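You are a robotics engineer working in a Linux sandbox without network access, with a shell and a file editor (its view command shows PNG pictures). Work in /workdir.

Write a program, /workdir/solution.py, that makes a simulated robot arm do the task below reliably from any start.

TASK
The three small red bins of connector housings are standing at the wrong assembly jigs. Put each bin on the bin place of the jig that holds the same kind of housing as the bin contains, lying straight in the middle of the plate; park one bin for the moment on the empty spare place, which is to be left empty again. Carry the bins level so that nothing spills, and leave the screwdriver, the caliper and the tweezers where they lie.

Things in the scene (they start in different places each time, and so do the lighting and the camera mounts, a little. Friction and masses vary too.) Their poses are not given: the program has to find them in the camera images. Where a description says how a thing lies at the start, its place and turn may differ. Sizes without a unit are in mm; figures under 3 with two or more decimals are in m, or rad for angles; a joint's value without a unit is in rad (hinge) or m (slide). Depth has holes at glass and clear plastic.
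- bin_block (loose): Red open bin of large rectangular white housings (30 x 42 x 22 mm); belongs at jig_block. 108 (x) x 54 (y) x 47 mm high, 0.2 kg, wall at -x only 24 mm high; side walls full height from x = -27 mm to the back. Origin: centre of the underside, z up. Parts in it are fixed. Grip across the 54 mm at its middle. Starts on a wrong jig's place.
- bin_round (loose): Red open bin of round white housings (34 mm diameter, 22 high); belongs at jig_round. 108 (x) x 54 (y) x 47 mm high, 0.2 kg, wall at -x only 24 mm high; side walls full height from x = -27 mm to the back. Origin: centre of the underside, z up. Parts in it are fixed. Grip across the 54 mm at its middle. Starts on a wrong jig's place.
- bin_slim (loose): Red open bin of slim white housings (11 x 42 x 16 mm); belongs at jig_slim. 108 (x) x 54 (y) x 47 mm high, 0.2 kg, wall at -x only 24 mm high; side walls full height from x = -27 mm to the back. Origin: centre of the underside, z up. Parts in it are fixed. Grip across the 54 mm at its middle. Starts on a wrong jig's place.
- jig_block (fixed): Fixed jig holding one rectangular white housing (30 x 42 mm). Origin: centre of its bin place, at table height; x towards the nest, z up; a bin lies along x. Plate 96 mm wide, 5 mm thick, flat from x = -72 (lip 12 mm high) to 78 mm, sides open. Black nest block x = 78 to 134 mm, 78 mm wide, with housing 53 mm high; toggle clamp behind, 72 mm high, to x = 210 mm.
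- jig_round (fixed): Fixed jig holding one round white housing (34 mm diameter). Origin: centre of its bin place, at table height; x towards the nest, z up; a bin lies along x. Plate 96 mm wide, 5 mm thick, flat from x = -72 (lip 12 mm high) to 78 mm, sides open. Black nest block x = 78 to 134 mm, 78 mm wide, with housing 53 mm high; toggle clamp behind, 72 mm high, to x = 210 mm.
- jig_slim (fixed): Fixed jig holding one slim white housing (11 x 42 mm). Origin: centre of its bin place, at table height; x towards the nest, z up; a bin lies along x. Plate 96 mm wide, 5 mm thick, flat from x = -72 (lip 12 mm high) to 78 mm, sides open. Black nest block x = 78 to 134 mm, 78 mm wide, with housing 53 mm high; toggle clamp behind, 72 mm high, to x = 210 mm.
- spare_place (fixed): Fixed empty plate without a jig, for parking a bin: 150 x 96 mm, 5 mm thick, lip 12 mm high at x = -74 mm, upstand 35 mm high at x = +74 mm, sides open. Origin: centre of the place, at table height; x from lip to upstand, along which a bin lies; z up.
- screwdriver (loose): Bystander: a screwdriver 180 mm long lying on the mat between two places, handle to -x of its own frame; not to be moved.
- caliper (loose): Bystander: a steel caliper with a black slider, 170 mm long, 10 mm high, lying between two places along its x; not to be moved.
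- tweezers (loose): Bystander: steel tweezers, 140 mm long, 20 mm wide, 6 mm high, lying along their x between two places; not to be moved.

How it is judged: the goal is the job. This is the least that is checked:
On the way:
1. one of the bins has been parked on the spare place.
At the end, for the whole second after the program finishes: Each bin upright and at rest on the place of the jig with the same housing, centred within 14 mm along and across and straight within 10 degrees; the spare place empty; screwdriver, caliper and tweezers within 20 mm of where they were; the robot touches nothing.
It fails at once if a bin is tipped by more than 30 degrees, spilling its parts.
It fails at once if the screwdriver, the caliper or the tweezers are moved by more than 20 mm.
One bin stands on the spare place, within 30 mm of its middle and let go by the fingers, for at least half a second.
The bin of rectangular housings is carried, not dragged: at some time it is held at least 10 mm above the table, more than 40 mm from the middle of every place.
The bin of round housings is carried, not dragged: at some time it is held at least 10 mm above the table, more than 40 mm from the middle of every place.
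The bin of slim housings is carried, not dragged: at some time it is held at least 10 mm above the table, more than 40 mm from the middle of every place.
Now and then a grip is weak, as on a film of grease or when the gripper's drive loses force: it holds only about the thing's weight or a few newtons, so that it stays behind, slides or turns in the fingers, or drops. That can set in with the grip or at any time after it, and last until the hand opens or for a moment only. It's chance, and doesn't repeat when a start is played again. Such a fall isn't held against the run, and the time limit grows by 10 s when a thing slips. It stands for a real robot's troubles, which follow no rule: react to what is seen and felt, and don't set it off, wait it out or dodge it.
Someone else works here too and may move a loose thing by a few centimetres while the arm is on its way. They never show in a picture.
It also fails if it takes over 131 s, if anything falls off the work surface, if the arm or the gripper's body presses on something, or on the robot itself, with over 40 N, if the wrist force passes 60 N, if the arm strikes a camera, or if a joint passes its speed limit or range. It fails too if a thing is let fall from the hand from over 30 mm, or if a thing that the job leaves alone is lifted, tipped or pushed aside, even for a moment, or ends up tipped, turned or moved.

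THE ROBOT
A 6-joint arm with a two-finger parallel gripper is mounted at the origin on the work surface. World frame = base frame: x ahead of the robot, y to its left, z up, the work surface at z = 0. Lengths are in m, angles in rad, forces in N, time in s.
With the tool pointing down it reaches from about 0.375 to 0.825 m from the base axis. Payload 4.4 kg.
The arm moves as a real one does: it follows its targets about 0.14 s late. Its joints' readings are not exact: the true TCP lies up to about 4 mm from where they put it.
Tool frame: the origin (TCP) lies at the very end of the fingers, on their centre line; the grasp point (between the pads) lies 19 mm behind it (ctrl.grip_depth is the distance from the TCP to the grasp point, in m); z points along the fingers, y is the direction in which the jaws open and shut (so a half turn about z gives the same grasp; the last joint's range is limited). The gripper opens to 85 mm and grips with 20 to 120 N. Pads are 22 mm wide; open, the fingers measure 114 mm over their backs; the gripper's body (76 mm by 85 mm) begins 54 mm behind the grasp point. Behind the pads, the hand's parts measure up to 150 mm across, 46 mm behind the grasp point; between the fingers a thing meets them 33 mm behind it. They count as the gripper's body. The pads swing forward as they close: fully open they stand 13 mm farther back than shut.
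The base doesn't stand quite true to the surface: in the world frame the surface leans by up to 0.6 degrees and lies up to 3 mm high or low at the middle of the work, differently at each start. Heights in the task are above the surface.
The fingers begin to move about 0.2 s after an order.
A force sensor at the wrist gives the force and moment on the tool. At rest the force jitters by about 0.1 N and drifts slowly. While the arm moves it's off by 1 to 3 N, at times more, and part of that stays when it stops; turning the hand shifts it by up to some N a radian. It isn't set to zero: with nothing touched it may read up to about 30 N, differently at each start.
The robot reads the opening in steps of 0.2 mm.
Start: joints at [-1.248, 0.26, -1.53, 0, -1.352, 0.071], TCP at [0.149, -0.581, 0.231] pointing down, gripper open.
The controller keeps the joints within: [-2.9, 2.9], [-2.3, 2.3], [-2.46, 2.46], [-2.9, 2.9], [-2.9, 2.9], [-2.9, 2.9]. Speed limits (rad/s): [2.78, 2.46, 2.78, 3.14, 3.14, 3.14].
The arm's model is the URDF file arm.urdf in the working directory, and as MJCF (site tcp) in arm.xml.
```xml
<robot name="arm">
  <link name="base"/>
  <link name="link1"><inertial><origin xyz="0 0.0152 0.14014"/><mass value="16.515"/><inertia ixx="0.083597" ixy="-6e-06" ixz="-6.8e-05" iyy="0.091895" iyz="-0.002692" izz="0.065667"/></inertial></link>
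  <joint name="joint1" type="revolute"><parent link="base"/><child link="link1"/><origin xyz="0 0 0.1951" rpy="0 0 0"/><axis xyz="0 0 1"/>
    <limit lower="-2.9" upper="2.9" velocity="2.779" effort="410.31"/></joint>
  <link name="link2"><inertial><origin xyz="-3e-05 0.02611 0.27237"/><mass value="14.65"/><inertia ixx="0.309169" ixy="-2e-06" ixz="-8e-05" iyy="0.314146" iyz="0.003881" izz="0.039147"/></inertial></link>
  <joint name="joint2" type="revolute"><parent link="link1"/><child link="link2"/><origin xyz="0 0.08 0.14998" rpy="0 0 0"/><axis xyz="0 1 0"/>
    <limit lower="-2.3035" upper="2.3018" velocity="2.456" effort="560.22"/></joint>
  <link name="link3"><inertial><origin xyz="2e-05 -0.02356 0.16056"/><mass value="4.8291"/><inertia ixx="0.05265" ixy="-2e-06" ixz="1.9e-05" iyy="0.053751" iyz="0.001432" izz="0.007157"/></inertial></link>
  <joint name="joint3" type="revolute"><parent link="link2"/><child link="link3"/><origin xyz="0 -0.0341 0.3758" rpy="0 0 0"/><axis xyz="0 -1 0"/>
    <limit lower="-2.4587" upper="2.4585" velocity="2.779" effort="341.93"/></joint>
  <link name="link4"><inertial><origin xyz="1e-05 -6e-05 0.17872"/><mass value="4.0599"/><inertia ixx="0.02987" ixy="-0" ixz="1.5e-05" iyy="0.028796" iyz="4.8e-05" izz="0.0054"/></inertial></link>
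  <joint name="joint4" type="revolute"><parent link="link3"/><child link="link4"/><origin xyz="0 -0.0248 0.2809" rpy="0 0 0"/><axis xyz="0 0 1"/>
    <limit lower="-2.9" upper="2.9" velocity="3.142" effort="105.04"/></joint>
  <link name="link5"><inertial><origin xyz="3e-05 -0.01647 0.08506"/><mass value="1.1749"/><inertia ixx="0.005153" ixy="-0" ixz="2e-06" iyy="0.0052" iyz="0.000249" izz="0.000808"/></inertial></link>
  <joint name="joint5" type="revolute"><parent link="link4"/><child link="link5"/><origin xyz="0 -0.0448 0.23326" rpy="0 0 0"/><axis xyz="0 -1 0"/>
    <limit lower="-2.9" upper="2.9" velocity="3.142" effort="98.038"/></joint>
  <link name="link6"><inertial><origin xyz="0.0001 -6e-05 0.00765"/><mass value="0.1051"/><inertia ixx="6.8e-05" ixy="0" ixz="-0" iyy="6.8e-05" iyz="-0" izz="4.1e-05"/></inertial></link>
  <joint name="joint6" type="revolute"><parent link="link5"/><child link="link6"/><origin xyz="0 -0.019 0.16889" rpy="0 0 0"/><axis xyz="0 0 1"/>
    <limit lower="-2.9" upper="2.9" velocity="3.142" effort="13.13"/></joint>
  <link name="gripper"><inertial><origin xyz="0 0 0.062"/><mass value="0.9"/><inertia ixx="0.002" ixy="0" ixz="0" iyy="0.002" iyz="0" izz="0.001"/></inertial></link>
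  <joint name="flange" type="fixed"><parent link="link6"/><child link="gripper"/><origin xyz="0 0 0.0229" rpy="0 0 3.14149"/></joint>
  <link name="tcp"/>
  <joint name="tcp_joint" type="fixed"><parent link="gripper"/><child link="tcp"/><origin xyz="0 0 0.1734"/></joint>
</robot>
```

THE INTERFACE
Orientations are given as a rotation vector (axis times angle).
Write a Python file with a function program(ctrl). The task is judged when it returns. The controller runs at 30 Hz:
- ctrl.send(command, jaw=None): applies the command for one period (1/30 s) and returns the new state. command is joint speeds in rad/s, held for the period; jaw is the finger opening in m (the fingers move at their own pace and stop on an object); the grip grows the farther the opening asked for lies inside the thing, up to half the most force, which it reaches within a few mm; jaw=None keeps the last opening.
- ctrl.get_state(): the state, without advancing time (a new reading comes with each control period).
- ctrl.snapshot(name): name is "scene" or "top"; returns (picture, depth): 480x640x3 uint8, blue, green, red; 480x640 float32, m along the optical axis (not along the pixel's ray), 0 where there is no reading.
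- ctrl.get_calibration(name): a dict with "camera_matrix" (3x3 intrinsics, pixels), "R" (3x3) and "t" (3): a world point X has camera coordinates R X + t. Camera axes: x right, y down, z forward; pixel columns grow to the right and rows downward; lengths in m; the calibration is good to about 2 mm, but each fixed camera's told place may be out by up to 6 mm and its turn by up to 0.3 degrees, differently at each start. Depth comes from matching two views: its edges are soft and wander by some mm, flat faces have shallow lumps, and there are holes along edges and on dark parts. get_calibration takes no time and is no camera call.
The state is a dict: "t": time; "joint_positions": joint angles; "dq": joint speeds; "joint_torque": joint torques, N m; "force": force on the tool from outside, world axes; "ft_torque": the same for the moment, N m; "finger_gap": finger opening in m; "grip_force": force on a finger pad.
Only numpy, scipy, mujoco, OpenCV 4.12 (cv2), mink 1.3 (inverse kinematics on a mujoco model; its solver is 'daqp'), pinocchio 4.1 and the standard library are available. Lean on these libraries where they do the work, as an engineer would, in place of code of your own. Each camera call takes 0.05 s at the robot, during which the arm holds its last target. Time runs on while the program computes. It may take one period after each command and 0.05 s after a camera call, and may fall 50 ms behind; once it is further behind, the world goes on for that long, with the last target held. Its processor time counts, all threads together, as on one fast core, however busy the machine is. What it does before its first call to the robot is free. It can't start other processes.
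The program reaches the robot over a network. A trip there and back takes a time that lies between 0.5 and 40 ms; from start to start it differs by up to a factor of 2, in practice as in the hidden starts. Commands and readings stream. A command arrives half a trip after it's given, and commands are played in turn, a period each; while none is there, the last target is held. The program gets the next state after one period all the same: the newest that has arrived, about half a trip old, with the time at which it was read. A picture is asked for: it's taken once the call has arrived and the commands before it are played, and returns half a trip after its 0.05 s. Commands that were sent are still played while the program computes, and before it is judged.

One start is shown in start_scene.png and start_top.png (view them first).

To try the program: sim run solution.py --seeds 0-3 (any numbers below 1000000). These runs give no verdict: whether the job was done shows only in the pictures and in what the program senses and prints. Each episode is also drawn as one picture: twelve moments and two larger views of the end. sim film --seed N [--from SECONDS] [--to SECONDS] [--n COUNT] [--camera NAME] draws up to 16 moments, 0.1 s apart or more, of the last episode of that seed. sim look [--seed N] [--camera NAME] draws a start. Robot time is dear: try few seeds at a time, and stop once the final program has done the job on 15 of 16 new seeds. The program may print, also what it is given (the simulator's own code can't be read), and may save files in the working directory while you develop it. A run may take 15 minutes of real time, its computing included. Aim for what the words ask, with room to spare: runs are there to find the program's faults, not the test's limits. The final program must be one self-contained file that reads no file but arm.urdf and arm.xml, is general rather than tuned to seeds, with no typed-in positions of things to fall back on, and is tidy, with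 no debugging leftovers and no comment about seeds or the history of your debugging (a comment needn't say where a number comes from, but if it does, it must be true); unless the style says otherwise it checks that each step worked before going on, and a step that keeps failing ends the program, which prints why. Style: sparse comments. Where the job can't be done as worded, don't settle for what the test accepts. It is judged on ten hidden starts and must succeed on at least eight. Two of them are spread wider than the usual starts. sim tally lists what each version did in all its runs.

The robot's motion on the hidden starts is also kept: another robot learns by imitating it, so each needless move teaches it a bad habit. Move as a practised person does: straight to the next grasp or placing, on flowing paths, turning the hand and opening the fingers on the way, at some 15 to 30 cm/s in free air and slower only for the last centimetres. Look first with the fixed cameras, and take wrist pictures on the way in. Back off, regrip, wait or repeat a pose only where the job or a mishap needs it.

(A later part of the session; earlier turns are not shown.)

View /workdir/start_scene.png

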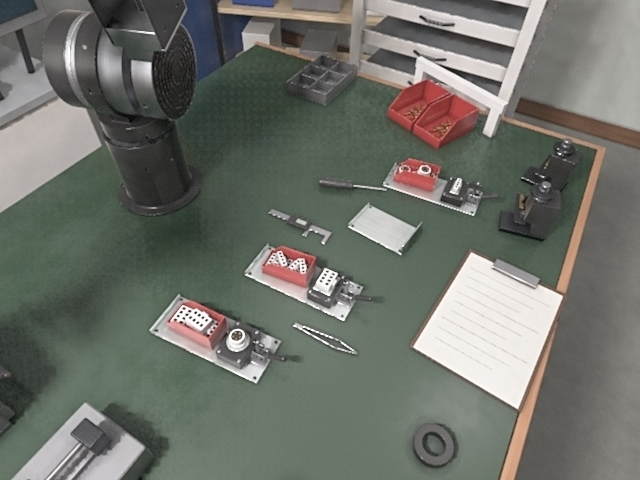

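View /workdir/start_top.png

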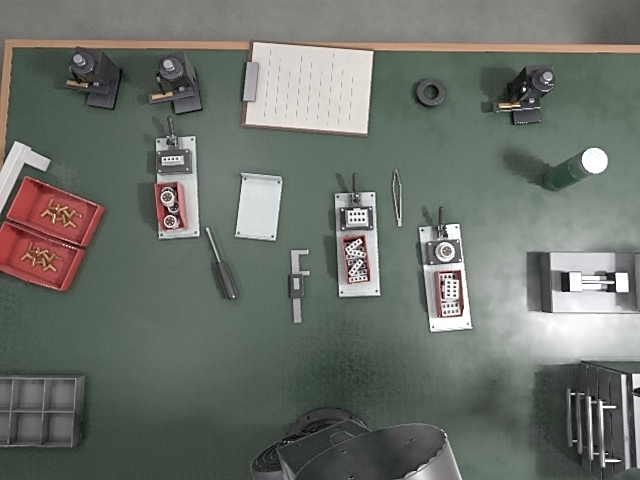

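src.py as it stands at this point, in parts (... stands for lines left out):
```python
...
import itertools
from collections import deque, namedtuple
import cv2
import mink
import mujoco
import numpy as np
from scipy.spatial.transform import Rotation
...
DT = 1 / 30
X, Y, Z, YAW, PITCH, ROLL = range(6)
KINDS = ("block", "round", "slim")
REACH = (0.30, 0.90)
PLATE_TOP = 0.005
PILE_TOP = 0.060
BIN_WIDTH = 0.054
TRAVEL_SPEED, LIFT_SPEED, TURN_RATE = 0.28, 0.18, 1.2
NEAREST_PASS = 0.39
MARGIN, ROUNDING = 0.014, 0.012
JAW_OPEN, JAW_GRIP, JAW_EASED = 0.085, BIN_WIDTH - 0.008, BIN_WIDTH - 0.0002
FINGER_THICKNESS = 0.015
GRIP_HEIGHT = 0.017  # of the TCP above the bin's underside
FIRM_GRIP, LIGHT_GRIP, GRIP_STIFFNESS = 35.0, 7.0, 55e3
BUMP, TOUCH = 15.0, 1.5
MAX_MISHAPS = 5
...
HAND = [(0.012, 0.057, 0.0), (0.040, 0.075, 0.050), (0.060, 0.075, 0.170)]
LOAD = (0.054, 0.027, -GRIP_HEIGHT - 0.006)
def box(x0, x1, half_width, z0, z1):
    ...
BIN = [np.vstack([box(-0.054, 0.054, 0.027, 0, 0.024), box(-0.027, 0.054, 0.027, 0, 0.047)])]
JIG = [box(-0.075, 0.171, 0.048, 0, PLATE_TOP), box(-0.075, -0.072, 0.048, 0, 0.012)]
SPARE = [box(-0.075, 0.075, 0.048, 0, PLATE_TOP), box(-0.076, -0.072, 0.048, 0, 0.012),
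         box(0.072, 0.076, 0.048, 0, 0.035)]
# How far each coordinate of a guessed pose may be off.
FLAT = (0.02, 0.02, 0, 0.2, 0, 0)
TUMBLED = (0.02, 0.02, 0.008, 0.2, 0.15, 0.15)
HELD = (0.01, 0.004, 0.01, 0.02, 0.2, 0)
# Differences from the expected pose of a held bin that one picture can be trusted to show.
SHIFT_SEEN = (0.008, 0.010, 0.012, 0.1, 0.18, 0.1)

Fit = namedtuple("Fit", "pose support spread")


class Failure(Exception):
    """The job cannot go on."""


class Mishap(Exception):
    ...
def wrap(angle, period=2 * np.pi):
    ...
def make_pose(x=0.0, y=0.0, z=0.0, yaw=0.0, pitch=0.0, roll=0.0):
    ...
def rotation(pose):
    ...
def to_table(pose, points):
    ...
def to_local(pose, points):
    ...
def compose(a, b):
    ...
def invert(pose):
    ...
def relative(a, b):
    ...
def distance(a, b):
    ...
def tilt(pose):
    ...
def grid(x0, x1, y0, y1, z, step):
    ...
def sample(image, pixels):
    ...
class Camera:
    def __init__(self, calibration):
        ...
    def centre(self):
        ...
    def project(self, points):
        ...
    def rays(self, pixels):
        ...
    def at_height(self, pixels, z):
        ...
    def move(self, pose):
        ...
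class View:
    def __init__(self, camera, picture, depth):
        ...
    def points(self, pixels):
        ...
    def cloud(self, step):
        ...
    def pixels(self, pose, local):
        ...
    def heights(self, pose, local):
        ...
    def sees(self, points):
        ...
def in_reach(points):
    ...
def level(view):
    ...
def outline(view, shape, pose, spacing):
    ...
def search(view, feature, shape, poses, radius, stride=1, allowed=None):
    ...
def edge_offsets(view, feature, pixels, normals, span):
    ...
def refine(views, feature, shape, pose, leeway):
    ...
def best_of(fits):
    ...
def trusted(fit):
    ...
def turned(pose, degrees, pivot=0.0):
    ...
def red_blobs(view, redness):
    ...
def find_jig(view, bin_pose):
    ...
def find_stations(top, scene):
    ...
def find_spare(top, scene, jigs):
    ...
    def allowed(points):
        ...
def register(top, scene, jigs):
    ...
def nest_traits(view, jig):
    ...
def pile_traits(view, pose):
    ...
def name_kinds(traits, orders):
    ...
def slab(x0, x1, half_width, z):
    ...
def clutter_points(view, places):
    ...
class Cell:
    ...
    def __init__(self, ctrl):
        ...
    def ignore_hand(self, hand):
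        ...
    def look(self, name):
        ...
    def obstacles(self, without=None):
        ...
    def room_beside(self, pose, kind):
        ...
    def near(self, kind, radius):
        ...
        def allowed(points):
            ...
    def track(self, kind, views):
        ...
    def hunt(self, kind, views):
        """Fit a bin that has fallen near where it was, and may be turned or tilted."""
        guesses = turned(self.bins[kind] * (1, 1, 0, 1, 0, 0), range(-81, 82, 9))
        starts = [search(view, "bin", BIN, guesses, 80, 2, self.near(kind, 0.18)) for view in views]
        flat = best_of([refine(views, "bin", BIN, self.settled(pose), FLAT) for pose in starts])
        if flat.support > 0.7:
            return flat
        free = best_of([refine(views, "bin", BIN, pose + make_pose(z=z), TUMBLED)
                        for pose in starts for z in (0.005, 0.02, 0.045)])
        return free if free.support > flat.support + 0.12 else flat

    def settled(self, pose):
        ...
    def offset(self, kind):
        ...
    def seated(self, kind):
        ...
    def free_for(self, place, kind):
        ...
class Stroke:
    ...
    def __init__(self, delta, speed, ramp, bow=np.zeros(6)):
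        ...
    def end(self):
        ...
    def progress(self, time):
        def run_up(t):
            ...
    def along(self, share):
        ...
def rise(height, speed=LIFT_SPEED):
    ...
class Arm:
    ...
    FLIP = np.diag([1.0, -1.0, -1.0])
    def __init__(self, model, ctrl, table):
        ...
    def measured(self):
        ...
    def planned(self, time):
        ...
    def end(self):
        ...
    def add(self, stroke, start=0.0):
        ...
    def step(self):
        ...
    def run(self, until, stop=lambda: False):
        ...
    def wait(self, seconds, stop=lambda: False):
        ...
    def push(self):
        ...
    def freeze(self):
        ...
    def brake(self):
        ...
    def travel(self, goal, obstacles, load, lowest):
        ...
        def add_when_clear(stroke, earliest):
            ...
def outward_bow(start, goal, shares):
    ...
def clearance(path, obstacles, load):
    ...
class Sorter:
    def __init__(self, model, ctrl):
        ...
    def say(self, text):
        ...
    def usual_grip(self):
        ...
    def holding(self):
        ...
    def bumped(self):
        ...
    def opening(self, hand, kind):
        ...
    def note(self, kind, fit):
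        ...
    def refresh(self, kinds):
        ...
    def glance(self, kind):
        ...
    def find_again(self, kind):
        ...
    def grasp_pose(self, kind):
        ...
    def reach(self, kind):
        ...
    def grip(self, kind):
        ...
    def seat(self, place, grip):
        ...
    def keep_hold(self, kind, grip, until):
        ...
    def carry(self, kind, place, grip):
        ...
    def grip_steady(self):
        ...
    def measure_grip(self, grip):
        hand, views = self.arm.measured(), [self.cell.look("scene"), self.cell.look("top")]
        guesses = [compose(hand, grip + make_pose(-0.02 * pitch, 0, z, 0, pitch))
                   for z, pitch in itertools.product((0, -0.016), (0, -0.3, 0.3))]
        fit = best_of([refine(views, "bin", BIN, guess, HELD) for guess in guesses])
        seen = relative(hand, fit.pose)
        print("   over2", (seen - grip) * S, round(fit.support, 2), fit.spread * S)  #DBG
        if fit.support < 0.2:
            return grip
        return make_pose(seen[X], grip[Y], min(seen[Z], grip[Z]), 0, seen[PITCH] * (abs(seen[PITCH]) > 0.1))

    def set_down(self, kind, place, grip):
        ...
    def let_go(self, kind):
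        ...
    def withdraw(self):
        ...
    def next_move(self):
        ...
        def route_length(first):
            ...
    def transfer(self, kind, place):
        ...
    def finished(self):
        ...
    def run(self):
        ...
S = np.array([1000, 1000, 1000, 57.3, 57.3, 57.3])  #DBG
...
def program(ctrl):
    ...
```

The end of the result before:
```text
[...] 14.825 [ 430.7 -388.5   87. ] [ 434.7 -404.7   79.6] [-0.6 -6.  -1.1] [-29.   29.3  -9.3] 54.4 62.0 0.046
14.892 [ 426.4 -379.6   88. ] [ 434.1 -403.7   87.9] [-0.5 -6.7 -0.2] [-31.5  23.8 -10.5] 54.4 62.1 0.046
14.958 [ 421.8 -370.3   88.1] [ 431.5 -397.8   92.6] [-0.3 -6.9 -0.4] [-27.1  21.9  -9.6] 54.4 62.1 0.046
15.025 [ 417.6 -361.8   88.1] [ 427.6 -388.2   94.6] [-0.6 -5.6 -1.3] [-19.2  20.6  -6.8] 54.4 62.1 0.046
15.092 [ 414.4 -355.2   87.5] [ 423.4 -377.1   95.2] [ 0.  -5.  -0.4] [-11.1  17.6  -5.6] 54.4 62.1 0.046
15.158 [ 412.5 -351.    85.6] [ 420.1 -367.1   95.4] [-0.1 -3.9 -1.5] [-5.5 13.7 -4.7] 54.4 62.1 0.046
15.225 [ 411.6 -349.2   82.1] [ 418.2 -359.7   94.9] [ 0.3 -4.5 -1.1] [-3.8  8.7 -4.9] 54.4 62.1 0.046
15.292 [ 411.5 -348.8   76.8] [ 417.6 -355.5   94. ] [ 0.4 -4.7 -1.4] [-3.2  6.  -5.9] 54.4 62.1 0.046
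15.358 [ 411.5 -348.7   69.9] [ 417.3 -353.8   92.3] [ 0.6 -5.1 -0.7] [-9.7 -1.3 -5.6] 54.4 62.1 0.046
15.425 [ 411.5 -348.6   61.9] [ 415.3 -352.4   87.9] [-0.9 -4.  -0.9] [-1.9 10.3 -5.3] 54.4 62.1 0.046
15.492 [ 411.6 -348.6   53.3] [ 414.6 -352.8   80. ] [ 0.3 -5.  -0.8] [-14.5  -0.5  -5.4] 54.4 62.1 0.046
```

```bash
cd /workdir; python3 - <<'E'
s=open('src.py').read()
a='''        return free if free.support'''
assert a in s
s=s.replace(a,'''        free.pose[PITCH:] *= np.abs(free.pose[PITCH:]) > LEAST_TILT
'''+a)
s=s.replace('(abs(seen[PITCH]) > 0.1)','(abs(seen[PITCH]) > LEAST_TILT)').replace('\nFit = namedtuple','LEAST_TILT = 0.11  # smaller fitted tilts are noise\n\nFit = namedtuple')
open('src.py','w').write(s)
E
grep -v '#DBG' src.py > solution.py; cat solution.py; python3 -m pyflakes solution.py; awk 'length>120' solution.py
python3 - <<'E'
import pickle,numpy as np,mujoco,cv2
L=pickle.load(open('/workdir/logs/14.pkl','rb'));m=mujoco.MjModel.from_xml_path('/workdir/arm.xml');d=mujoco.MjData(m)
def fk(q): d.qpos[:]=q;mujoco.mj_kinematics(m,d);return d.site('tcp').xpos.copy()
P=np.array([fk(s['joint_positions']) for s in L['states']]);t=np.array([s['t'] for s in L['states']]);v=np.linalg.norm(np.gradient(P,t,axis=0),axis=1)
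im=np.full((1100,1600,3),255,'u1')
for pts in (np.c_[700-P[:,1]*1400,380-P[:,2]*1400],np.c_[700-P[:,1]*1400,1000-P[:,0]*800],np.c_[t*48,1090-v*600]): cv2.polylines(im,[pts.astype('i4')],False,(180,0,0),1,cv2.LINE_AA)
cv2.line(im,(0,910),(1600,910),(0,0,255));cv2.imwrite('/workdir/pics/a.png',im)
E
```

View /workdir/pics/a.png

```text
"""Sort three bins of connector housings onto their jigs, using the spare place as a buffer.

Poses are (x, y, z, yaw, pitch, roll) in the table frame, whose z = 0 is the work surface.
"""
import itertools
from collections import deque, namedtuple

import cv2
import mink
import mujoco
import numpy as np
from scipy.spatial.transform import Rotation

cv2.setNumThreads(1)

DT = 1 / 30
X, Y, Z, YAW, PITCH, ROLL = range(6)
KINDS = ("block", "round", "slim")
REACH = (0.30, 0.90)
PLATE_TOP = 0.005
PILE_TOP = 0.060
BIN_WIDTH = 0.054

TRAVEL_SPEED, LIFT_SPEED, TURN_RATE = 0.28, 0.18, 1.2
NEAREST_PASS = 0.39
MARGIN, ROUNDING = 0.014, 0.012
JAW_OPEN, JAW_GRIP, JAW_EASED = 0.085, BIN_WIDTH - 0.008, BIN_WIDTH - 0.0002
FINGER_THICKNESS = 0.015
GRIP_HEIGHT = 0.017  # of the TCP above the bin's underside
FIRM_GRIP, LIGHT_GRIP, GRIP_STIFFNESS = 35.0, 7.0, 55e3
BUMP, TOUCH = 15.0, 1.5
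MAX_MISHAPS = 5

# Boxes that move with the hand: half length, half width, underside above the TCP.
HAND = [(0.012, 0.057, 0.0), (0.040, 0.075, 0.050), (0.060, 0.075, 0.170)]
LOAD = (0.054, 0.027, -GRIP_HEIGHT - 0.006)


def box(x0, x1, half_width, z0, z1):
    return np.array(list(itertools.product((x0, x1), (-half_width, half_width), (z0, z1))))


BIN = [np.vstack([box(-0.054, 0.054, 0.027, 0, 0.024), box(-0.027, 0.054, 0.027, 0, 0.047)])]
JIG = [box(-0.075, 0.171, 0.048, 0, PLATE_TOP), box(-0.075, -0.072, 0.048, 0, 0.012)]
SPARE = [box(-0.075, 0.075, 0.048, 0, PLATE_TOP), box(-0.076, -0.072, 0.048, 0, 0.012),
         box(0.072, 0.076, 0.048, 0, 0.035)]


# How far each coordinate of a guessed pose may be off.
FLAT = (0.02, 0.02, 0, 0.2, 0, 0)
TUMBLED = (0.02, 0.02, 0.008, 0.2, 0.15, 0.15)
HELD = (0.01, 0.004, 0.01, 0.02, 0.2, 0)
# Differences from the expected pose of a held bin that one picture can be trusted to show.
SHIFT_SEEN = (0.008, 0.010, 0.012, 0.1, 0.18, 0.1)
LEAST_TILT = 0.11  # smaller fitted tilts are noise

Fit = namedtuple("Fit", "pose support spread")


class Failure(Exception):
    """The job cannot go on."""


class Mishap(Exception):
    """A step went wrong and can be tried again."""


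def wrap(angle, period=2 * np.pi):
    return (angle + period / 2) % period - period / 2


def make_pose(x=0.0, y=0.0, z=0.0, yaw=0.0, pitch=0.0, roll=0.0):
    return np.array([x, y, z, yaw, pitch, roll], float)


def rotation(pose):
    return Rotation.from_euler("ZYX", pose[YAW:]).as_matrix()


def to_table(pose, points):
    return points @ rotation(pose).T + pose[:3]


def to_local(pose, points):
    return (points - pose[:3]) @ rotation(pose)


def compose(a, b):
    angles = Rotation.from_matrix(rotation(a) @ rotation(b)).as_euler("ZYX")
    return np.r_[to_table(a, b[:3]), angles]


def invert(pose):
    return np.r_[to_local(pose, np.zeros(3)), Rotation.from_matrix(rotation(pose).T).as_euler("ZYX")]


def relative(a, b):
    return compose(invert(a), b)


def distance(a, b):
    return float(np.hypot(a[X] - b[X], a[Y] - b[Y]))


def tilt(pose):
    return float(np.arccos(np.cos(pose[PITCH]) * np.cos(pose[ROLL])))


def grid(x0, x1, y0, y1, z, step):
    x, y = np.meshgrid(np.arange(x0, x1 + step / 2, step), np.arange(y0, y1 + step / 2, step), indexing="ij")
    return np.stack([x, y, np.full_like(x, z)], -1)


def sample(image, pixels):
    maps = pixels.astype(np.float32).reshape(-1, pixels.shape[-2], 2)
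    values = cv2.remap(image, maps, None, cv2.INTER_LINEAR, borderMode=cv2.BORDER_REPLICATE)
    return values.reshape(pixels.shape[:-1])


# ---------------------------------------------------------------- vision

class Camera:
    def __init__(self, calibration):
        self.K, self.R, self.t = (np.array(calibration[key], float) for key in ("camera_matrix", "R", "t"))

    @property
    def centre(self):
        return -self.R.T @ self.t

    def project(self, points):
        p = (points @ self.R.T + self.t) @ self.K.T
        return p[..., :2] / p[..., 2:]

    def rays(self, pixels):
        flat = (pixels - self.K[:2, 2]) / np.diag(self.K)[:2]
        return flat @ self.R[:2] + self.R[2]

    def at_height(self, pixels, z):
        rays = self.rays(pixels)
        return self.centre + rays * ((z - self.centre[Z]) / rays[..., 2:])

    def move(self, pose):
        """Move the camera so that what it saw at p is now seen at to_table(pose, p)."""
        self.R = self.R @ rotation(pose).T
        self.t = self.t - self.R @ pose[:3]


class View:
    def __init__(self, camera, picture, depth):
        self.camera, self.depth = camera, cv2.medianBlur(depth, 3)
        _, green, red = (channel.astype(np.float32) for channel in cv2.split(picture))
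        self.grey = green
        self.red = (red - green) / (red + green + 20)
        self.feature = {"bin": np.maximum(red - green, 0) / 60, "plate": np.log(red + 30)}

    def points(self, pixels):
        """Table-frame points seen at the pixels; NaN where there is no depth."""
        u, v = np.moveaxis(np.clip(np.rint(pixels), 0, (639, 479)).astype(int), -1, 0)
        depth = np.where(self.depth[v, u] > 0, self.depth[v, u], np.nan)
        return self.camera.centre + self.camera.rays(pixels) * depth[..., None]

    def cloud(self, step):
        return self.points(np.stack(np.meshgrid(np.arange(0, 640, step), np.arange(0, 480, step)), -1))

    def pixels(self, pose, local):
        return self.camera.project(to_table(pose, local))

    def heights(self, pose, local):
        return np.nan_to_num(self.points(self.pixels(pose, local))[..., Z])

    def sees(self, points):
        pixels = self.camera.project(points)
        inside = np.all((pixels > 4) & (pixels < (635, 475)), axis=-1)
        return inside & ~(self.points(pixels)[..., Z] > points[..., Z] + 0.04)


def in_reach(points):
    radius = np.hypot(points[..., X], points[..., Y])
    return (radius > REACH[0]) & (radius < REACH[1]) & (points[..., X] > 0)


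def level(view):
    """Refer the view's camera to the work surface; returns the surface's (dz/dx, dz/dy, z0)."""
    points = view.cloud(4)
    points = points[in_reach(points) & (np.abs(points[..., Z]) < 0.03)]
    design = np.c_[points[:, :2], np.ones(len(points))]
    keep = np.ones(len(points), bool)
    for band in (0.010, 0.006, 0.005, 0.004, 0.004):
        plane = np.linalg.lstsq(design[keep], points[keep, Z], rcond=None)[0]
        keep = np.abs(points[:, Z] - design @ plane) < band
    view.camera.move(invert(make_pose(z=plane[2], pitch=-plane[0], roll=plane[1])))
    return plane


def outline(view, shape, pose, spacing):
    """Points on the silhouette of a union of convex parts, in its own frame, and their image normals."""
    hulls = []
    for part in shape:
        pixels = view.pixels(pose, part)
        order = cv2.convexHull(pixels.astype(np.float32), returnPoints=False).ravel()
        along = np.roll(pixels[order], -1, 0) - pixels[order]
        length = np.linalg.norm(along, axis=1)
        hulls.append((part[order], pixels[order], along[:, ::-1] * (1, -1) / length[:, None], length))
    points, normals = [], []
    for hull in hulls:
        corners, _, outward, length = hull
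        count = np.rint(length / spacing).astype(int)
        edge = np.repeat(np.arange(len(corners)), count)
        share = np.concatenate([(np.arange(n) + 0.5) / max(n, 1) for n in count])[:, None]
        local = corners[edge] * (1 - share) + np.roll(corners, -1, 0)[edge] * share
        probe = view.pixels(pose, local) + 0.1 * outward[edge]
        keep = np.ones(len(local), bool)
        for other in hulls:
            if other is not hull:
                keep &= ((probe[:, None] - other[1]) * other[2]).sum(-1).max(1) > 0
        points.append(local[keep])
        normals.append(outward[edge][keep])
    return np.vstack(points), np.vstack(normals)


def search(view, feature, shape, poses, radius, stride=1, allowed=None):
    """Slide the outline of each pose over the picture, up to radius pixels; returns the best pose."""
    anchor = view.pixels(poses[0], shape[0].mean(0))
    half = radius + 75
    patch = cv2.getRectSubPix(view.feature[feature], (2 * half + 1, 2 * half + 1), tuple(anchor))
    patch = cv2.GaussianBlur(patch, (0, 0), 1.0 + 0.4 * stride)
    gx, gy = (cv2.Sobel(patch, cv2.CV_32F, *order, scale=-1 / 8) for order in ((1, 0), (0, 1)))
    norm = cv2.magnitude(gx, gy) + {"bin": 0.04, "plate": 0.008}[feature]
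    gx, gy = gx / norm, gy / norm
    steps = np.arange(-radius, radius + 1, stride)
    shifts = np.stack(np.meshgrid(steps, steps), -1)
    centres = view.camera.at_height(anchor + shifts, to_table(poses[0], shape[0].mean(0))[Z])
    moves = centres - to_table(poses[0], shape[0].mean(0))
    mask = 1 if allowed is None else allowed(centres)
    best = (-np.inf, None)
    for pose in poses:
        local, normals = outline(view, shape, pose, 3 + stride)
        corners = np.clip(np.rint(view.pixels(pose, local) - anchor).astype(int) + 75, 0, 150)
        score = np.zeros(shifts.shape[:2], np.float32)
        for (u, v), (nx, ny) in zip(corners.tolist(), normals.tolist()):
            window = np.s_[v:v + 2 * radius + 1:stride, u:u + 2 * radius + 1:stride]
            score += nx * gx[window] + ny * gy[window]
        score = score * mask / len(local)
        peak = np.unravel_index(score.argmax(), score.shape)
        if score[peak] > best[0]:
            best = (score[peak], pose + np.r_[moves[peak], 0, 0, 0])
    return best[1]


def edge_offsets(view, feature, pixels, normals, span):
    """Distance in pixels along each normal to the falling edge of the feature, and whether there is one."""
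    steps = np.arange(-span - 1, span + 1.01, 0.5)
    profile = sample(view.feature[feature], pixels[:, None] + steps[:, None] * normals[:, None])
    fall = profile[:, :-2] - profile[:, 2:]
    peak = 1 + (fall * np.exp(-0.5 * (steps[1:-1] / span) ** 2))[:, 1:-1].argmax(1)
    before, at, after = (fall[np.arange(len(peak)), peak + k] for k in (-1, 0, 1))
    shift = np.clip(0.5 * (after - before) / np.maximum(2 * at - before - after, 1e-6), -1, 1)
    return steps[peak + 1] + 0.5 * shift, at > max(0.015, 0.2 * np.percentile(at, 80))


def refine(views, feature, shape, pose, leeway):
    """Fit the outline to the pictures' edges; leeway is how far each coordinate may plausibly be off.

    Returns the pose, the share of the outline that lies on an edge, and the pose's standard deviations.
    """
    start, pose, leeway = pose, pose.copy(), np.asarray(leeway)
    free = np.flatnonzero(leeway)
    for span, scale in ((4, 3.0), (3, 2.0), (2, 1.2), (2, 1.0), (2, 1.0)):
        rows, errors, total, matched = [np.eye(len(free))], [(start - pose)[free] / leeway[free]], 0, 0
        for view in views:
            local, normals = outline(view, shape, pose, 2)
            pixels = view.pixels(pose, local)
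            offset, found = edge_offsets(view, feature, pixels, normals, span)
            found &= view.sees(to_table(pose, local))
            weight = found / (1 + (offset / scale) ** 2) * 0.7
            slopes = [((view.pixels(pose + 1e-3 * leeway * np.eye(6)[k], local) - pixels) * normals).sum(1) * 1e3
                      for k in free]
            rows.append(np.transpose(slopes) * weight[:, None])
            errors.append(offset * weight)
            total += len(local)
            matched += np.sum(found & (np.abs(offset) < 1))
        design = np.vstack(rows)
        covariance = np.linalg.inv(design.T @ design)
        pose[free] += covariance @ design.T @ np.concatenate(errors) * leeway[free]
    spread = np.zeros(6)
    spread[free] = np.sqrt(np.diag(covariance)) * leeway[free]
    return Fit(pose, matched / total, spread)


def best_of(fits):
    return max(fits, key=lambda fit: fit.support)


def trusted(fit):
    return fit.support > 0.42 and fit.spread[:2].max() < 0.003 and fit.spread[YAW] < 0.06


def turned(pose, degrees, pivot=0.0):
    """Copies of a pose, turned about the point `pivot` on its x axis."""
    return [compose(compose(pose, make_pose(pivot, yaw=np.radians(d))), make_pose(-pivot)) for d in degrees]


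def red_blobs(view, redness):
    """Rough poses of the bin-sized red things within reach."""
    mask = cv2.morphologyEx((view.red > redness).astype(np.uint8), cv2.MORPH_CLOSE, np.ones((3, 3), np.uint8))
    poses = []
    for contour in cv2.findContours(mask, cv2.RETR_EXTERNAL, cv2.CHAIN_APPROX_SIMPLE)[0]:
        corners = view.camera.at_height(contour[:, 0].astype(float), 0.03)[:, :2]
        centre, (a, b), angle = cv2.minAreaRect(corners.astype(np.float32))
        pose = make_pose(*centre, PLATE_TOP, wrap(np.radians(angle + 90 * (a < b)), np.pi))
        if 0.07 < max(a, b) < 0.18 and 0.035 < min(a, b) < 0.13 and in_reach(pose):
            poses.append(pose)
    return poses


def find_jig(view, bin_pose):
    nest = grid(0.095, 0.117, -0.03, 0.03, 0.035, 0.003)
    guess = max(turned(bin_pose * (1, 1, 0, 1, 1, 1), (0, 180)), key=lambda pose: view.heights(pose, nest).mean())
    guesses = turned(guess, np.arange(-17.5, 18, 2.5), JIG[0][:, X].mean())
    return best_of([refine([view], "plate", JIG, search(view, "plate", JIG, guesses[k:k + 3], 18), FLAT)
                    for k in range(0, len(guesses), 3)])


def find_stations(top, scene):
    """The three (bin, jig) pairs. The scene camera helps out where glare hides a bin's colour from above."""
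    found = []
    for view, redness in ((top, 0.07), (scene, 0.07), (top, 0.04)):
        for rough in red_blobs(view, redness):
            if len(found) == 3 or any(distance(rough, pose) < 0.05 for pose, _ in found):
                continue
            fit = refine([view], "bin", BIN, search(view, "bin", BIN, turned(rough, range(-30, 31, 6)), 8), FLAT)
            if fit.support > 0.3 and (jig := find_jig(top, fit.pose)).support > 0.5:
                fit.pose[YAW] = jig.pose[YAW] + wrap(fit.pose[YAW] - jig.pose[YAW], np.pi)
                found.append((fit.pose, jig.pose))
        if len(found) == 3:
            return found
    raise Failure(f"found {len(found)} bins on jigs instead of 3")


def find_spare(top, scene, jigs):
    fits = []

    def allowed(points):
        mask = in_reach(points)
        for jig in jigs:
            local = to_local(jig, points)
            mask &= (np.abs(local[..., Y]) > 0.07) | (np.abs(local[..., X] - 0.045) > 0.16)
        for fit in fits:
            mask &= np.linalg.norm(points - fit.pose[:3], axis=-1) > 0.04
        return mask

    while len(fits) < 10 and not any(fit.support > 0.72 for fit in fits):
        pose = search(top, "plate", SPARE[:1], turned(make_pose(np.mean(REACH)), range(-90, 90, 6)), 255, 3, allowed)
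        pose = search(top, "plate", SPARE[:1], turned(pose, range(-6, 7, 3)), 6)
        fits.append(best_of([refine([top, scene], "plate", SPARE, option, FLAT) for option in turned(pose, (0, 180))]))
    spare, support, _ = best_of(fits)
    if support < 0.65:
        raise Failure("cannot find the spare place")
    return make_pose(spare[X], spare[Y], yaw=wrap(spare[YAW], np.pi))


def register(top, scene, jigs):
    """Bring the scene camera into line with the top one; returns the move that took."""
< truncated lines 364-645 >
...t[Z]), self.end - 0.2)
        add_when_clear(across, self.clock)
        descent = across.start
        if cruise > hover + 0.04:
            descent = add_when_clear(rise(hover - cruise, 0.12), across.end - 0.5 - (cruise - hover) / 0.12).end - 0.4
        add_when_clear(Stroke(make_pose(z=goal[Z] - self.goal[Z]), 0.16, 0.5), max(descent, across.end - 0.33))
        return across.end - 0.15


def outward_bow(start, goal, shares):
    """The bulge that keeps a straight path from cutting in too near the base."""
    line = start[:2] + np.outer(shares[1:-1], (goal - start)[:2])
    nearest = min(NEAREST_PASS, np.hypot(*start[:2]), np.hypot(*goal[:2]))
    lack = (nearest - np.linalg.norm(line, axis=1)) / (4 * shares * (1 - shares))[1:-1]
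    middle = line.mean(0)
    return make_pose(*(middle / np.linalg.norm(middle) * max(lack.max(), 0)))


def clearance(path, obstacles, load):
    """The least safe height of the hand at each pose of a path."""
    low, high = path[:, :2].min(0) - 0.13, path[:, :2].max(0) + 0.13
    points = obstacles[np.all((obstacles[:, :2] > low) & (obstacles[:, :2] < high), axis=1)]
    dx, dy = points[:, X] - path[:, X, None], points[:, Y] - path[:, Y, None]
    cos, sin = np.cos(path[:, YAW, None]), np.sin(path[:, YAW, None])
    along, across = np.abs(cos * dx + sin * dy), np.abs(cos * dy - sin * dx)
    return np.max([np.where((along < a + MARGIN) & (across < b + MARGIN), points[:, Z] + MARGIN - underside, 0)
                   .max(1, initial=0) for a, b, underside in load], axis=0)


# ---------------------------------------------------------------- the job

class Sorter:
    def __init__(self, model, ctrl):
        self.cell = Cell(ctrl)
        self.arm = Arm(model, ctrl, self.cell.table)
        self.cell.ignore_hand(self.arm.goal)
        self.released = {}  # where the hand left each bin that has not been seen since
        self.side_errors = []  # of released bins as the cameras see them, from the line between the jaws
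        self.parked = False
        self.grip_forces = []
        self.mishaps = dict.fromkeys(KINDS, 0)

    def say(self, text):
        print(f"{self.arm.state['t']:5.1f} s  {text}")

    def usual_grip(self):
        """A bin's pose in the hand frame."""
        return make_pose(y=np.median(self.side_errors or [0.0]), z=-GRIP_HEIGHT)

    def holding(self):
        return self.arm.state["finger_gap"] > BIN_WIDTH - 0.004

    def bumped(self):
        return np.linalg.norm(self.arm.push()) > BUMP

    def opening(self, hand, kind):
        return float(np.clip(2 * (self.cell.room_beside(hand, kind) - FINGER_THICKNESS - 0.005), 0.066, JAW_OPEN))

    # looking

    def note(self, kind, fit):
        if not trusted(fit):
            return False
        if kind in self.released:
            error = relative(self.released.pop(kind), fit.pose)
            if np.abs(error[:2]).max() < 0.012:
                self.side_errors.append(error[Y])
        self.cell.bins[kind] = fit.pose
        return True

    def refresh(self, kinds):
        """Look again at some bins; returns those that could not be seen."""
        views = [self.cell.look("scene"), self.cell.look("top")]
        return [kind for kind in kinds
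                if not any(self.note(kind, self.cell.track(kind, some)) for some in (views, views[:1], views[1:]))]

    def glance(self, kind):
        views = [self.cell.look("scene")]
        fit = self.cell.track(kind, views)
        if trusted(fit) and fit.support > 0.6:
            return self.note(kind, fit)
        views.append(self.cell.look("top"))
        return any(self.note(kind, self.cell.track(kind, some)) for some in (views, views[:1], views[1:]))

    def find_again(self, kind):
        """Look for a lost bin, swinging the arm out of the cameras' way only if it is needed."""
        arm, cell = self.arm, self.cell
        last = cell.bins[kind]
        bearing = np.arctan2(last[Y], last[X])
        side = 1 if bearing < 0.35 else -1
        for swing, enough in ((0, 0.6), (0.5 * side, 0.45), (-0.5 * side, 0.4)):
            if swing:
                angle = np.clip(bearing + swing, -0.8, 0.9)
                arm.travel(make_pose(0.5 * np.cos(angle), 0.5 * np.sin(angle), 0.16), cell.obstacles(), HAND, 0.145)
            arm.run(arm.end + 0.15)
            views = [cell.look("scene"), cell.look("top")]
            fit = cell.hunt(kind, views)
            if fit.support > enough:
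                if tilt(fit.pose) > np.radians(35):
                    raise Failure(f"the {kind} bin has tipped over")
                cell.bins[kind] = fit.pose
                self.released.pop(kind, None)
                for other in set(KINDS) - {kind}:
                    self.note(other, cell.track(other, views))
                return
        raise Failure(f"cannot find the {kind} bin standing upright")

    # picking

    def grasp_pose(self, kind):
        """At the bin's middle, or as near to it as leaves room for the fingers."""
        options = [compose(self.cell.bins[kind], invert(self.usual_grip() - make_pose(x)))
                   for x in (0, 0.015, -0.015, 0.03)]
        return max(options, key=lambda hand: min(self.cell.room_beside(hand, kind), 0.052))

    def reach(self, kind):
        """Bring the open fingers round a bin, following it if it is moved meanwhile."""
        arm, cell = self.arm, self.cell
        for _ in range(4):
            goal = self.grasp_pose(kind)
            arm.jaw = self.opening(goal, kind)
            clear = arm.run(arm.travel(goal, cell.obstacles(), HAND, 0.10), self.bumped)
            if not clear:
                break
            if not self.glance(kind):
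                arm.brake()
                raise Mishap("it is not to be seen where it was")
            shift = self.grasp_pose(kind) - goal
            if np.hypot(*shift[:2]) < 0.008 and abs(shift[YAW]) < 0.1:
                arm.add(Stroke(shift, 0.03, 0.2))
                if arm.run(arm.end - 0.05, self.bumped):
                    return
                break
            self.say(f"the {kind} bin has been moved")
            arm.brake()
        else:
            raise Mishap("it keeps moving")
        arm.freeze()
        raise Mishap("the hand met something on the way to it")

    def grip(self, kind):
        """Close the fingers, checking on the other bins meanwhile; returns the bin's pose in the hand."""
        arm, cell = self.arm, self.cell
        arm.jaw = JAW_GRIP
        arm.run(arm.end + DT)
        self.refresh([other for other in KINDS if other != kind])
        blocked = arm.wait(1.0, lambda: arm.state["finger_gap"] < BIN_WIDTH + 0.003)
        arm.wait(0.2, lambda: arm.state["grip_force"] > FIRM_GRIP)
        if blocked or not self.holding():
            raise Mishap("the fingers missed it")
        if arm.state["grip_force"] < FIRM_GRIP:
            raise Mishap("the grip is weak")
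        grip = relative(arm.measured(), cell.bins[kind])
        return self.usual_grip() * (0, 1, 0, 0, 0, 0) + grip * (1, 0, 1, 0, 1, 0)

    # placing

    def seat(self, place, grip):
        return compose(self.cell.places[place], compose(make_pose(z=PLATE_TOP), invert(grip)))

    def keep_hold(self, kind, grip, until):
        """Play the planned path, feeling for a slip or a collision."""
        arm = self.arm
        while arm.clock < until:
            arm.step()
            if not self.holding():
                self.cell.bins[kind] = self.cell.settled(compose(arm.measured(), grip))
                arm.brake()
                raise Mishap("it slipped out of the fingers")
            self.grip_forces.append(arm.state["grip_force"])
            if len(self.grip_forces) > 15 and self.bumped():
                arm.freeze()
                arm.step()
                raise Failure(f"the {kind} bin ran into something")

    def carry(self, kind, place, grip):
        """Take the bin to just above its place; returns its pose in the hand there."""
        arm, cell = self.arm, self.cell
        self.grip_forces = []
        above = self.seat(place, grip) + make_pose(z=0.038)
        arm.travel(above, cell.obstacles(without=kind), HAND + [LOAD], above[Z])
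        arrival = arm.end
        self.keep_hold(kind, grip, arrival - 0.3)
        if self.grip_steady():
            arm.sink = 0.045
        self.keep_hold(kind, grip, arrival)
        if self.grip_steady():
            hand = arm.measured()
            fit = refine([cell.look("scene")], "bin", BIN, compose(hand, grip), HELD)
            if fit.support > 0.3 and np.all(np.abs(relative(hand, fit.pose) - grip) < SHIFT_SEEN):
                return grip
            arm.brake()
        grip = self.measure_grip(grip)
        self.say(f"the {kind} bin's grip faltered; it now sits {-grip[Z] * 1e3:.0f} mm below the fingertips, "
                 f"pitched {np.degrees(grip[PITCH]):.0f} degrees")
        shift = self.seat(place, grip) + make_pose(z=0.022) - arm.goal
        shift[Z] = max(shift[Z], 0)
        arm.add(Stroke(shift, 0.06, 0.4))
        self.keep_hold(kind, grip, arm.end - (0.1 if grip[PITCH] or shift[Z] else 0.5))
        return grip

    def grip_steady(self):
        """The pad force stays constant unless the drive falters or the bin moves on the pads."""
        return np.ptp(self.grip_forces[4:]) < 3.0

    def measure_grip(self, grip):
        hand, views = self.arm.measured(), [self.cell.look("scene"), self.cell.look("top")]
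        guesses = [compose(hand, grip + make_pose(-0.02 * pitch, 0, z, 0, pitch))
                   for z, pitch in itertools.product((0, -0.016), (0, -0.3, 0.3))]
        fit = best_of([refine(views, "bin", BIN, guess, HELD) for guess in guesses])
        seen = relative(hand, fit.pose)
        if fit.support < 0.2:
            return grip
        return make_pose(seen[X], grip[Y], min(seen[Z], grip[Z]), 0, seen[PITCH] * (abs(seen[PITCH]) > LEAST_TILT))

    def set_down(self, kind, place, grip):
        """The arm is too stiff to land a clamped bin, so the grip is eased to let the bin yield on touching."""
        arm = self.arm
        seat = self.seat(place, grip)
        deadline, next_easing = arm.clock + 4, 0.0
        while arm.goal[Z] > seat[Z] - 0.010 and self.holding():
            height, force = arm.measured()[Z] - seat[Z], arm.state["grip_force"]
            if arm.push()[Z] > (TOUCH if height < 0.010 else 3 * TOUCH) or (force < 0.5 and height < 0.02):
                break
            if height < 0.028 and force > LIGHT_GRIP + 2 and arm.clock > next_easing:
                arm.jaw = JAW_EASED if arm.jaw < JAW_EASED else arm.jaw + (force - LIGHT_GRIP) / GRIP_STIFFNESS
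                next_easing = arm.clock + 0.32
            arm.sink = 0.045 if arm.goal[Z] > seat[Z] + 0.011 else 0.025 * (force < 3 * LIGHT_GRIP)
            if arm.clock > deadline:
                raise Failure(f"cannot ease the grip on the {kind} bin")
            arm.step()
        arm.freeze()
        self.cell.bins[kind] = self.cell.settled(compose(arm.goal, grip))
        if not self.holding():
            raise Mishap("it slipped out of the fingers")
        self.released[kind] = compose(arm.goal, grip * (1, 0, 1, 1, 1, 1))
        self.let_go(kind)

    def let_go(self, kind):
        arm = self.arm
        arm.jaw = self.opening(arm.goal, kind)
        if arm.wait(1.5, lambda: arm.state["finger_gap"] > BIN_WIDTH + 0.004):
            raise Failure("the fingers do not open")
        arm.forces.extend([arm.state["force"]] * arm.forces.maxlen)

    def withdraw(self):
        self.arm.add(rise(max(0.125 - self.arm.goal[Z], 0)))

    # sorting

    def next_move(self):
        """The bin to move next and its place, or None when every bin is seated."""
        cell, hand = self.cell, self.arm.goal
        self.parked |= any(distance(pose, cell.places["spare"]) < 0.02 for pose in cell.bins.values())
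        todo = [kind for kind in KINDS if not cell.seated(kind)]
        if not todo:
            return None
        ready = [kind for kind in todo if cell.free_for(kind, kind)]
        if ready and self.parked:
            kind = min(ready, key=lambda k: distance(hand, cell.bins[k]))
            return kind, kind

        def route_length(first):
            stops, emptied, left = [hand, cell.bins[first], cell.places["spare"]], first, set(todo) - {first}
            while left:
                emptied = min(left, key=lambda k: distance(cell.places[k], cell.bins[emptied]))
                left.remove(emptied)
                stops += [cell.bins[emptied], cell.places[emptied]]
            stops += [cell.places["spare"], cell.places[first]]
            return sum(map(distance, stops, stops[1:]))

        parkable = [kind for kind in todo if cell.free_for("spare", kind)]
        if not parkable:
            raise Failure("no place is free")
        strays = [kind for kind in parkable if min(distance(cell.bins[kind], p) for p in cell.places.values()) > 0.06]
        return min(strays or parkable, key=route_length), "spare"

    def transfer(self, kind, place):
        self.say(f"{kind} bin to the {place} place")
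        try:
            self.reach(kind)
            grip = self.grip(kind)
            if not self.cell.free_for(place, kind):
                raise Mishap("its place is not free")
            grip = self.carry(kind, place, grip)
            self.set_down(kind, place, grip)
        except Mishap as mishap:
            self.say(f"{kind} bin: {mishap}")
            self.mishaps[kind] += 1
            self.let_go(kind)
            self.withdraw()
            if self.mishaps[kind] >= MAX_MISHAPS:
                self.arm.run(self.arm.end)
                raise Failure(f"the {kind} bin went wrong {MAX_MISHAPS} times, last because {mishap}") from None
            self.find_again(kind)

    def finished(self):
        self.withdraw()
        self.arm.run(self.arm.end)
        for kind in self.refresh(KINDS):
            self.find_again(kind)
        return self.next_move() is None

    def run(self):
        for _ in range(16):
            move = self.next_move()
            if move:
                self.transfer(*move)
            elif self.finished():
                for kind in KINDS:
                    x, y, _, yaw, _, _ = self.cell.offset(kind)
                    self.say(f"{kind} bin seated: {x * 1e3:+.1f} mm along, {y * 1e3:+.1f} mm across, "
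                             f"{np.degrees(yaw):+.1f} degrees")
                return
        raise Failure("the bins do not stay on their places")


def program(ctrl):
    model = mujoco.MjModel.from_xml_path("arm.xml")
    try:
        Sorter(model, ctrl).run()
    except Failure as failure:
        print(f"Stopped: {failure}")
        return np.vstack([self.fixtures, *(to_table(pose, pile) for kind, pose in self.bins.items() if kind != without)])
        return best_of([refine(views, "bin", BIN, search(view, "bin", BIN, guesses, 32, 1, self.near(kind, 0.065)), FLAT)
```

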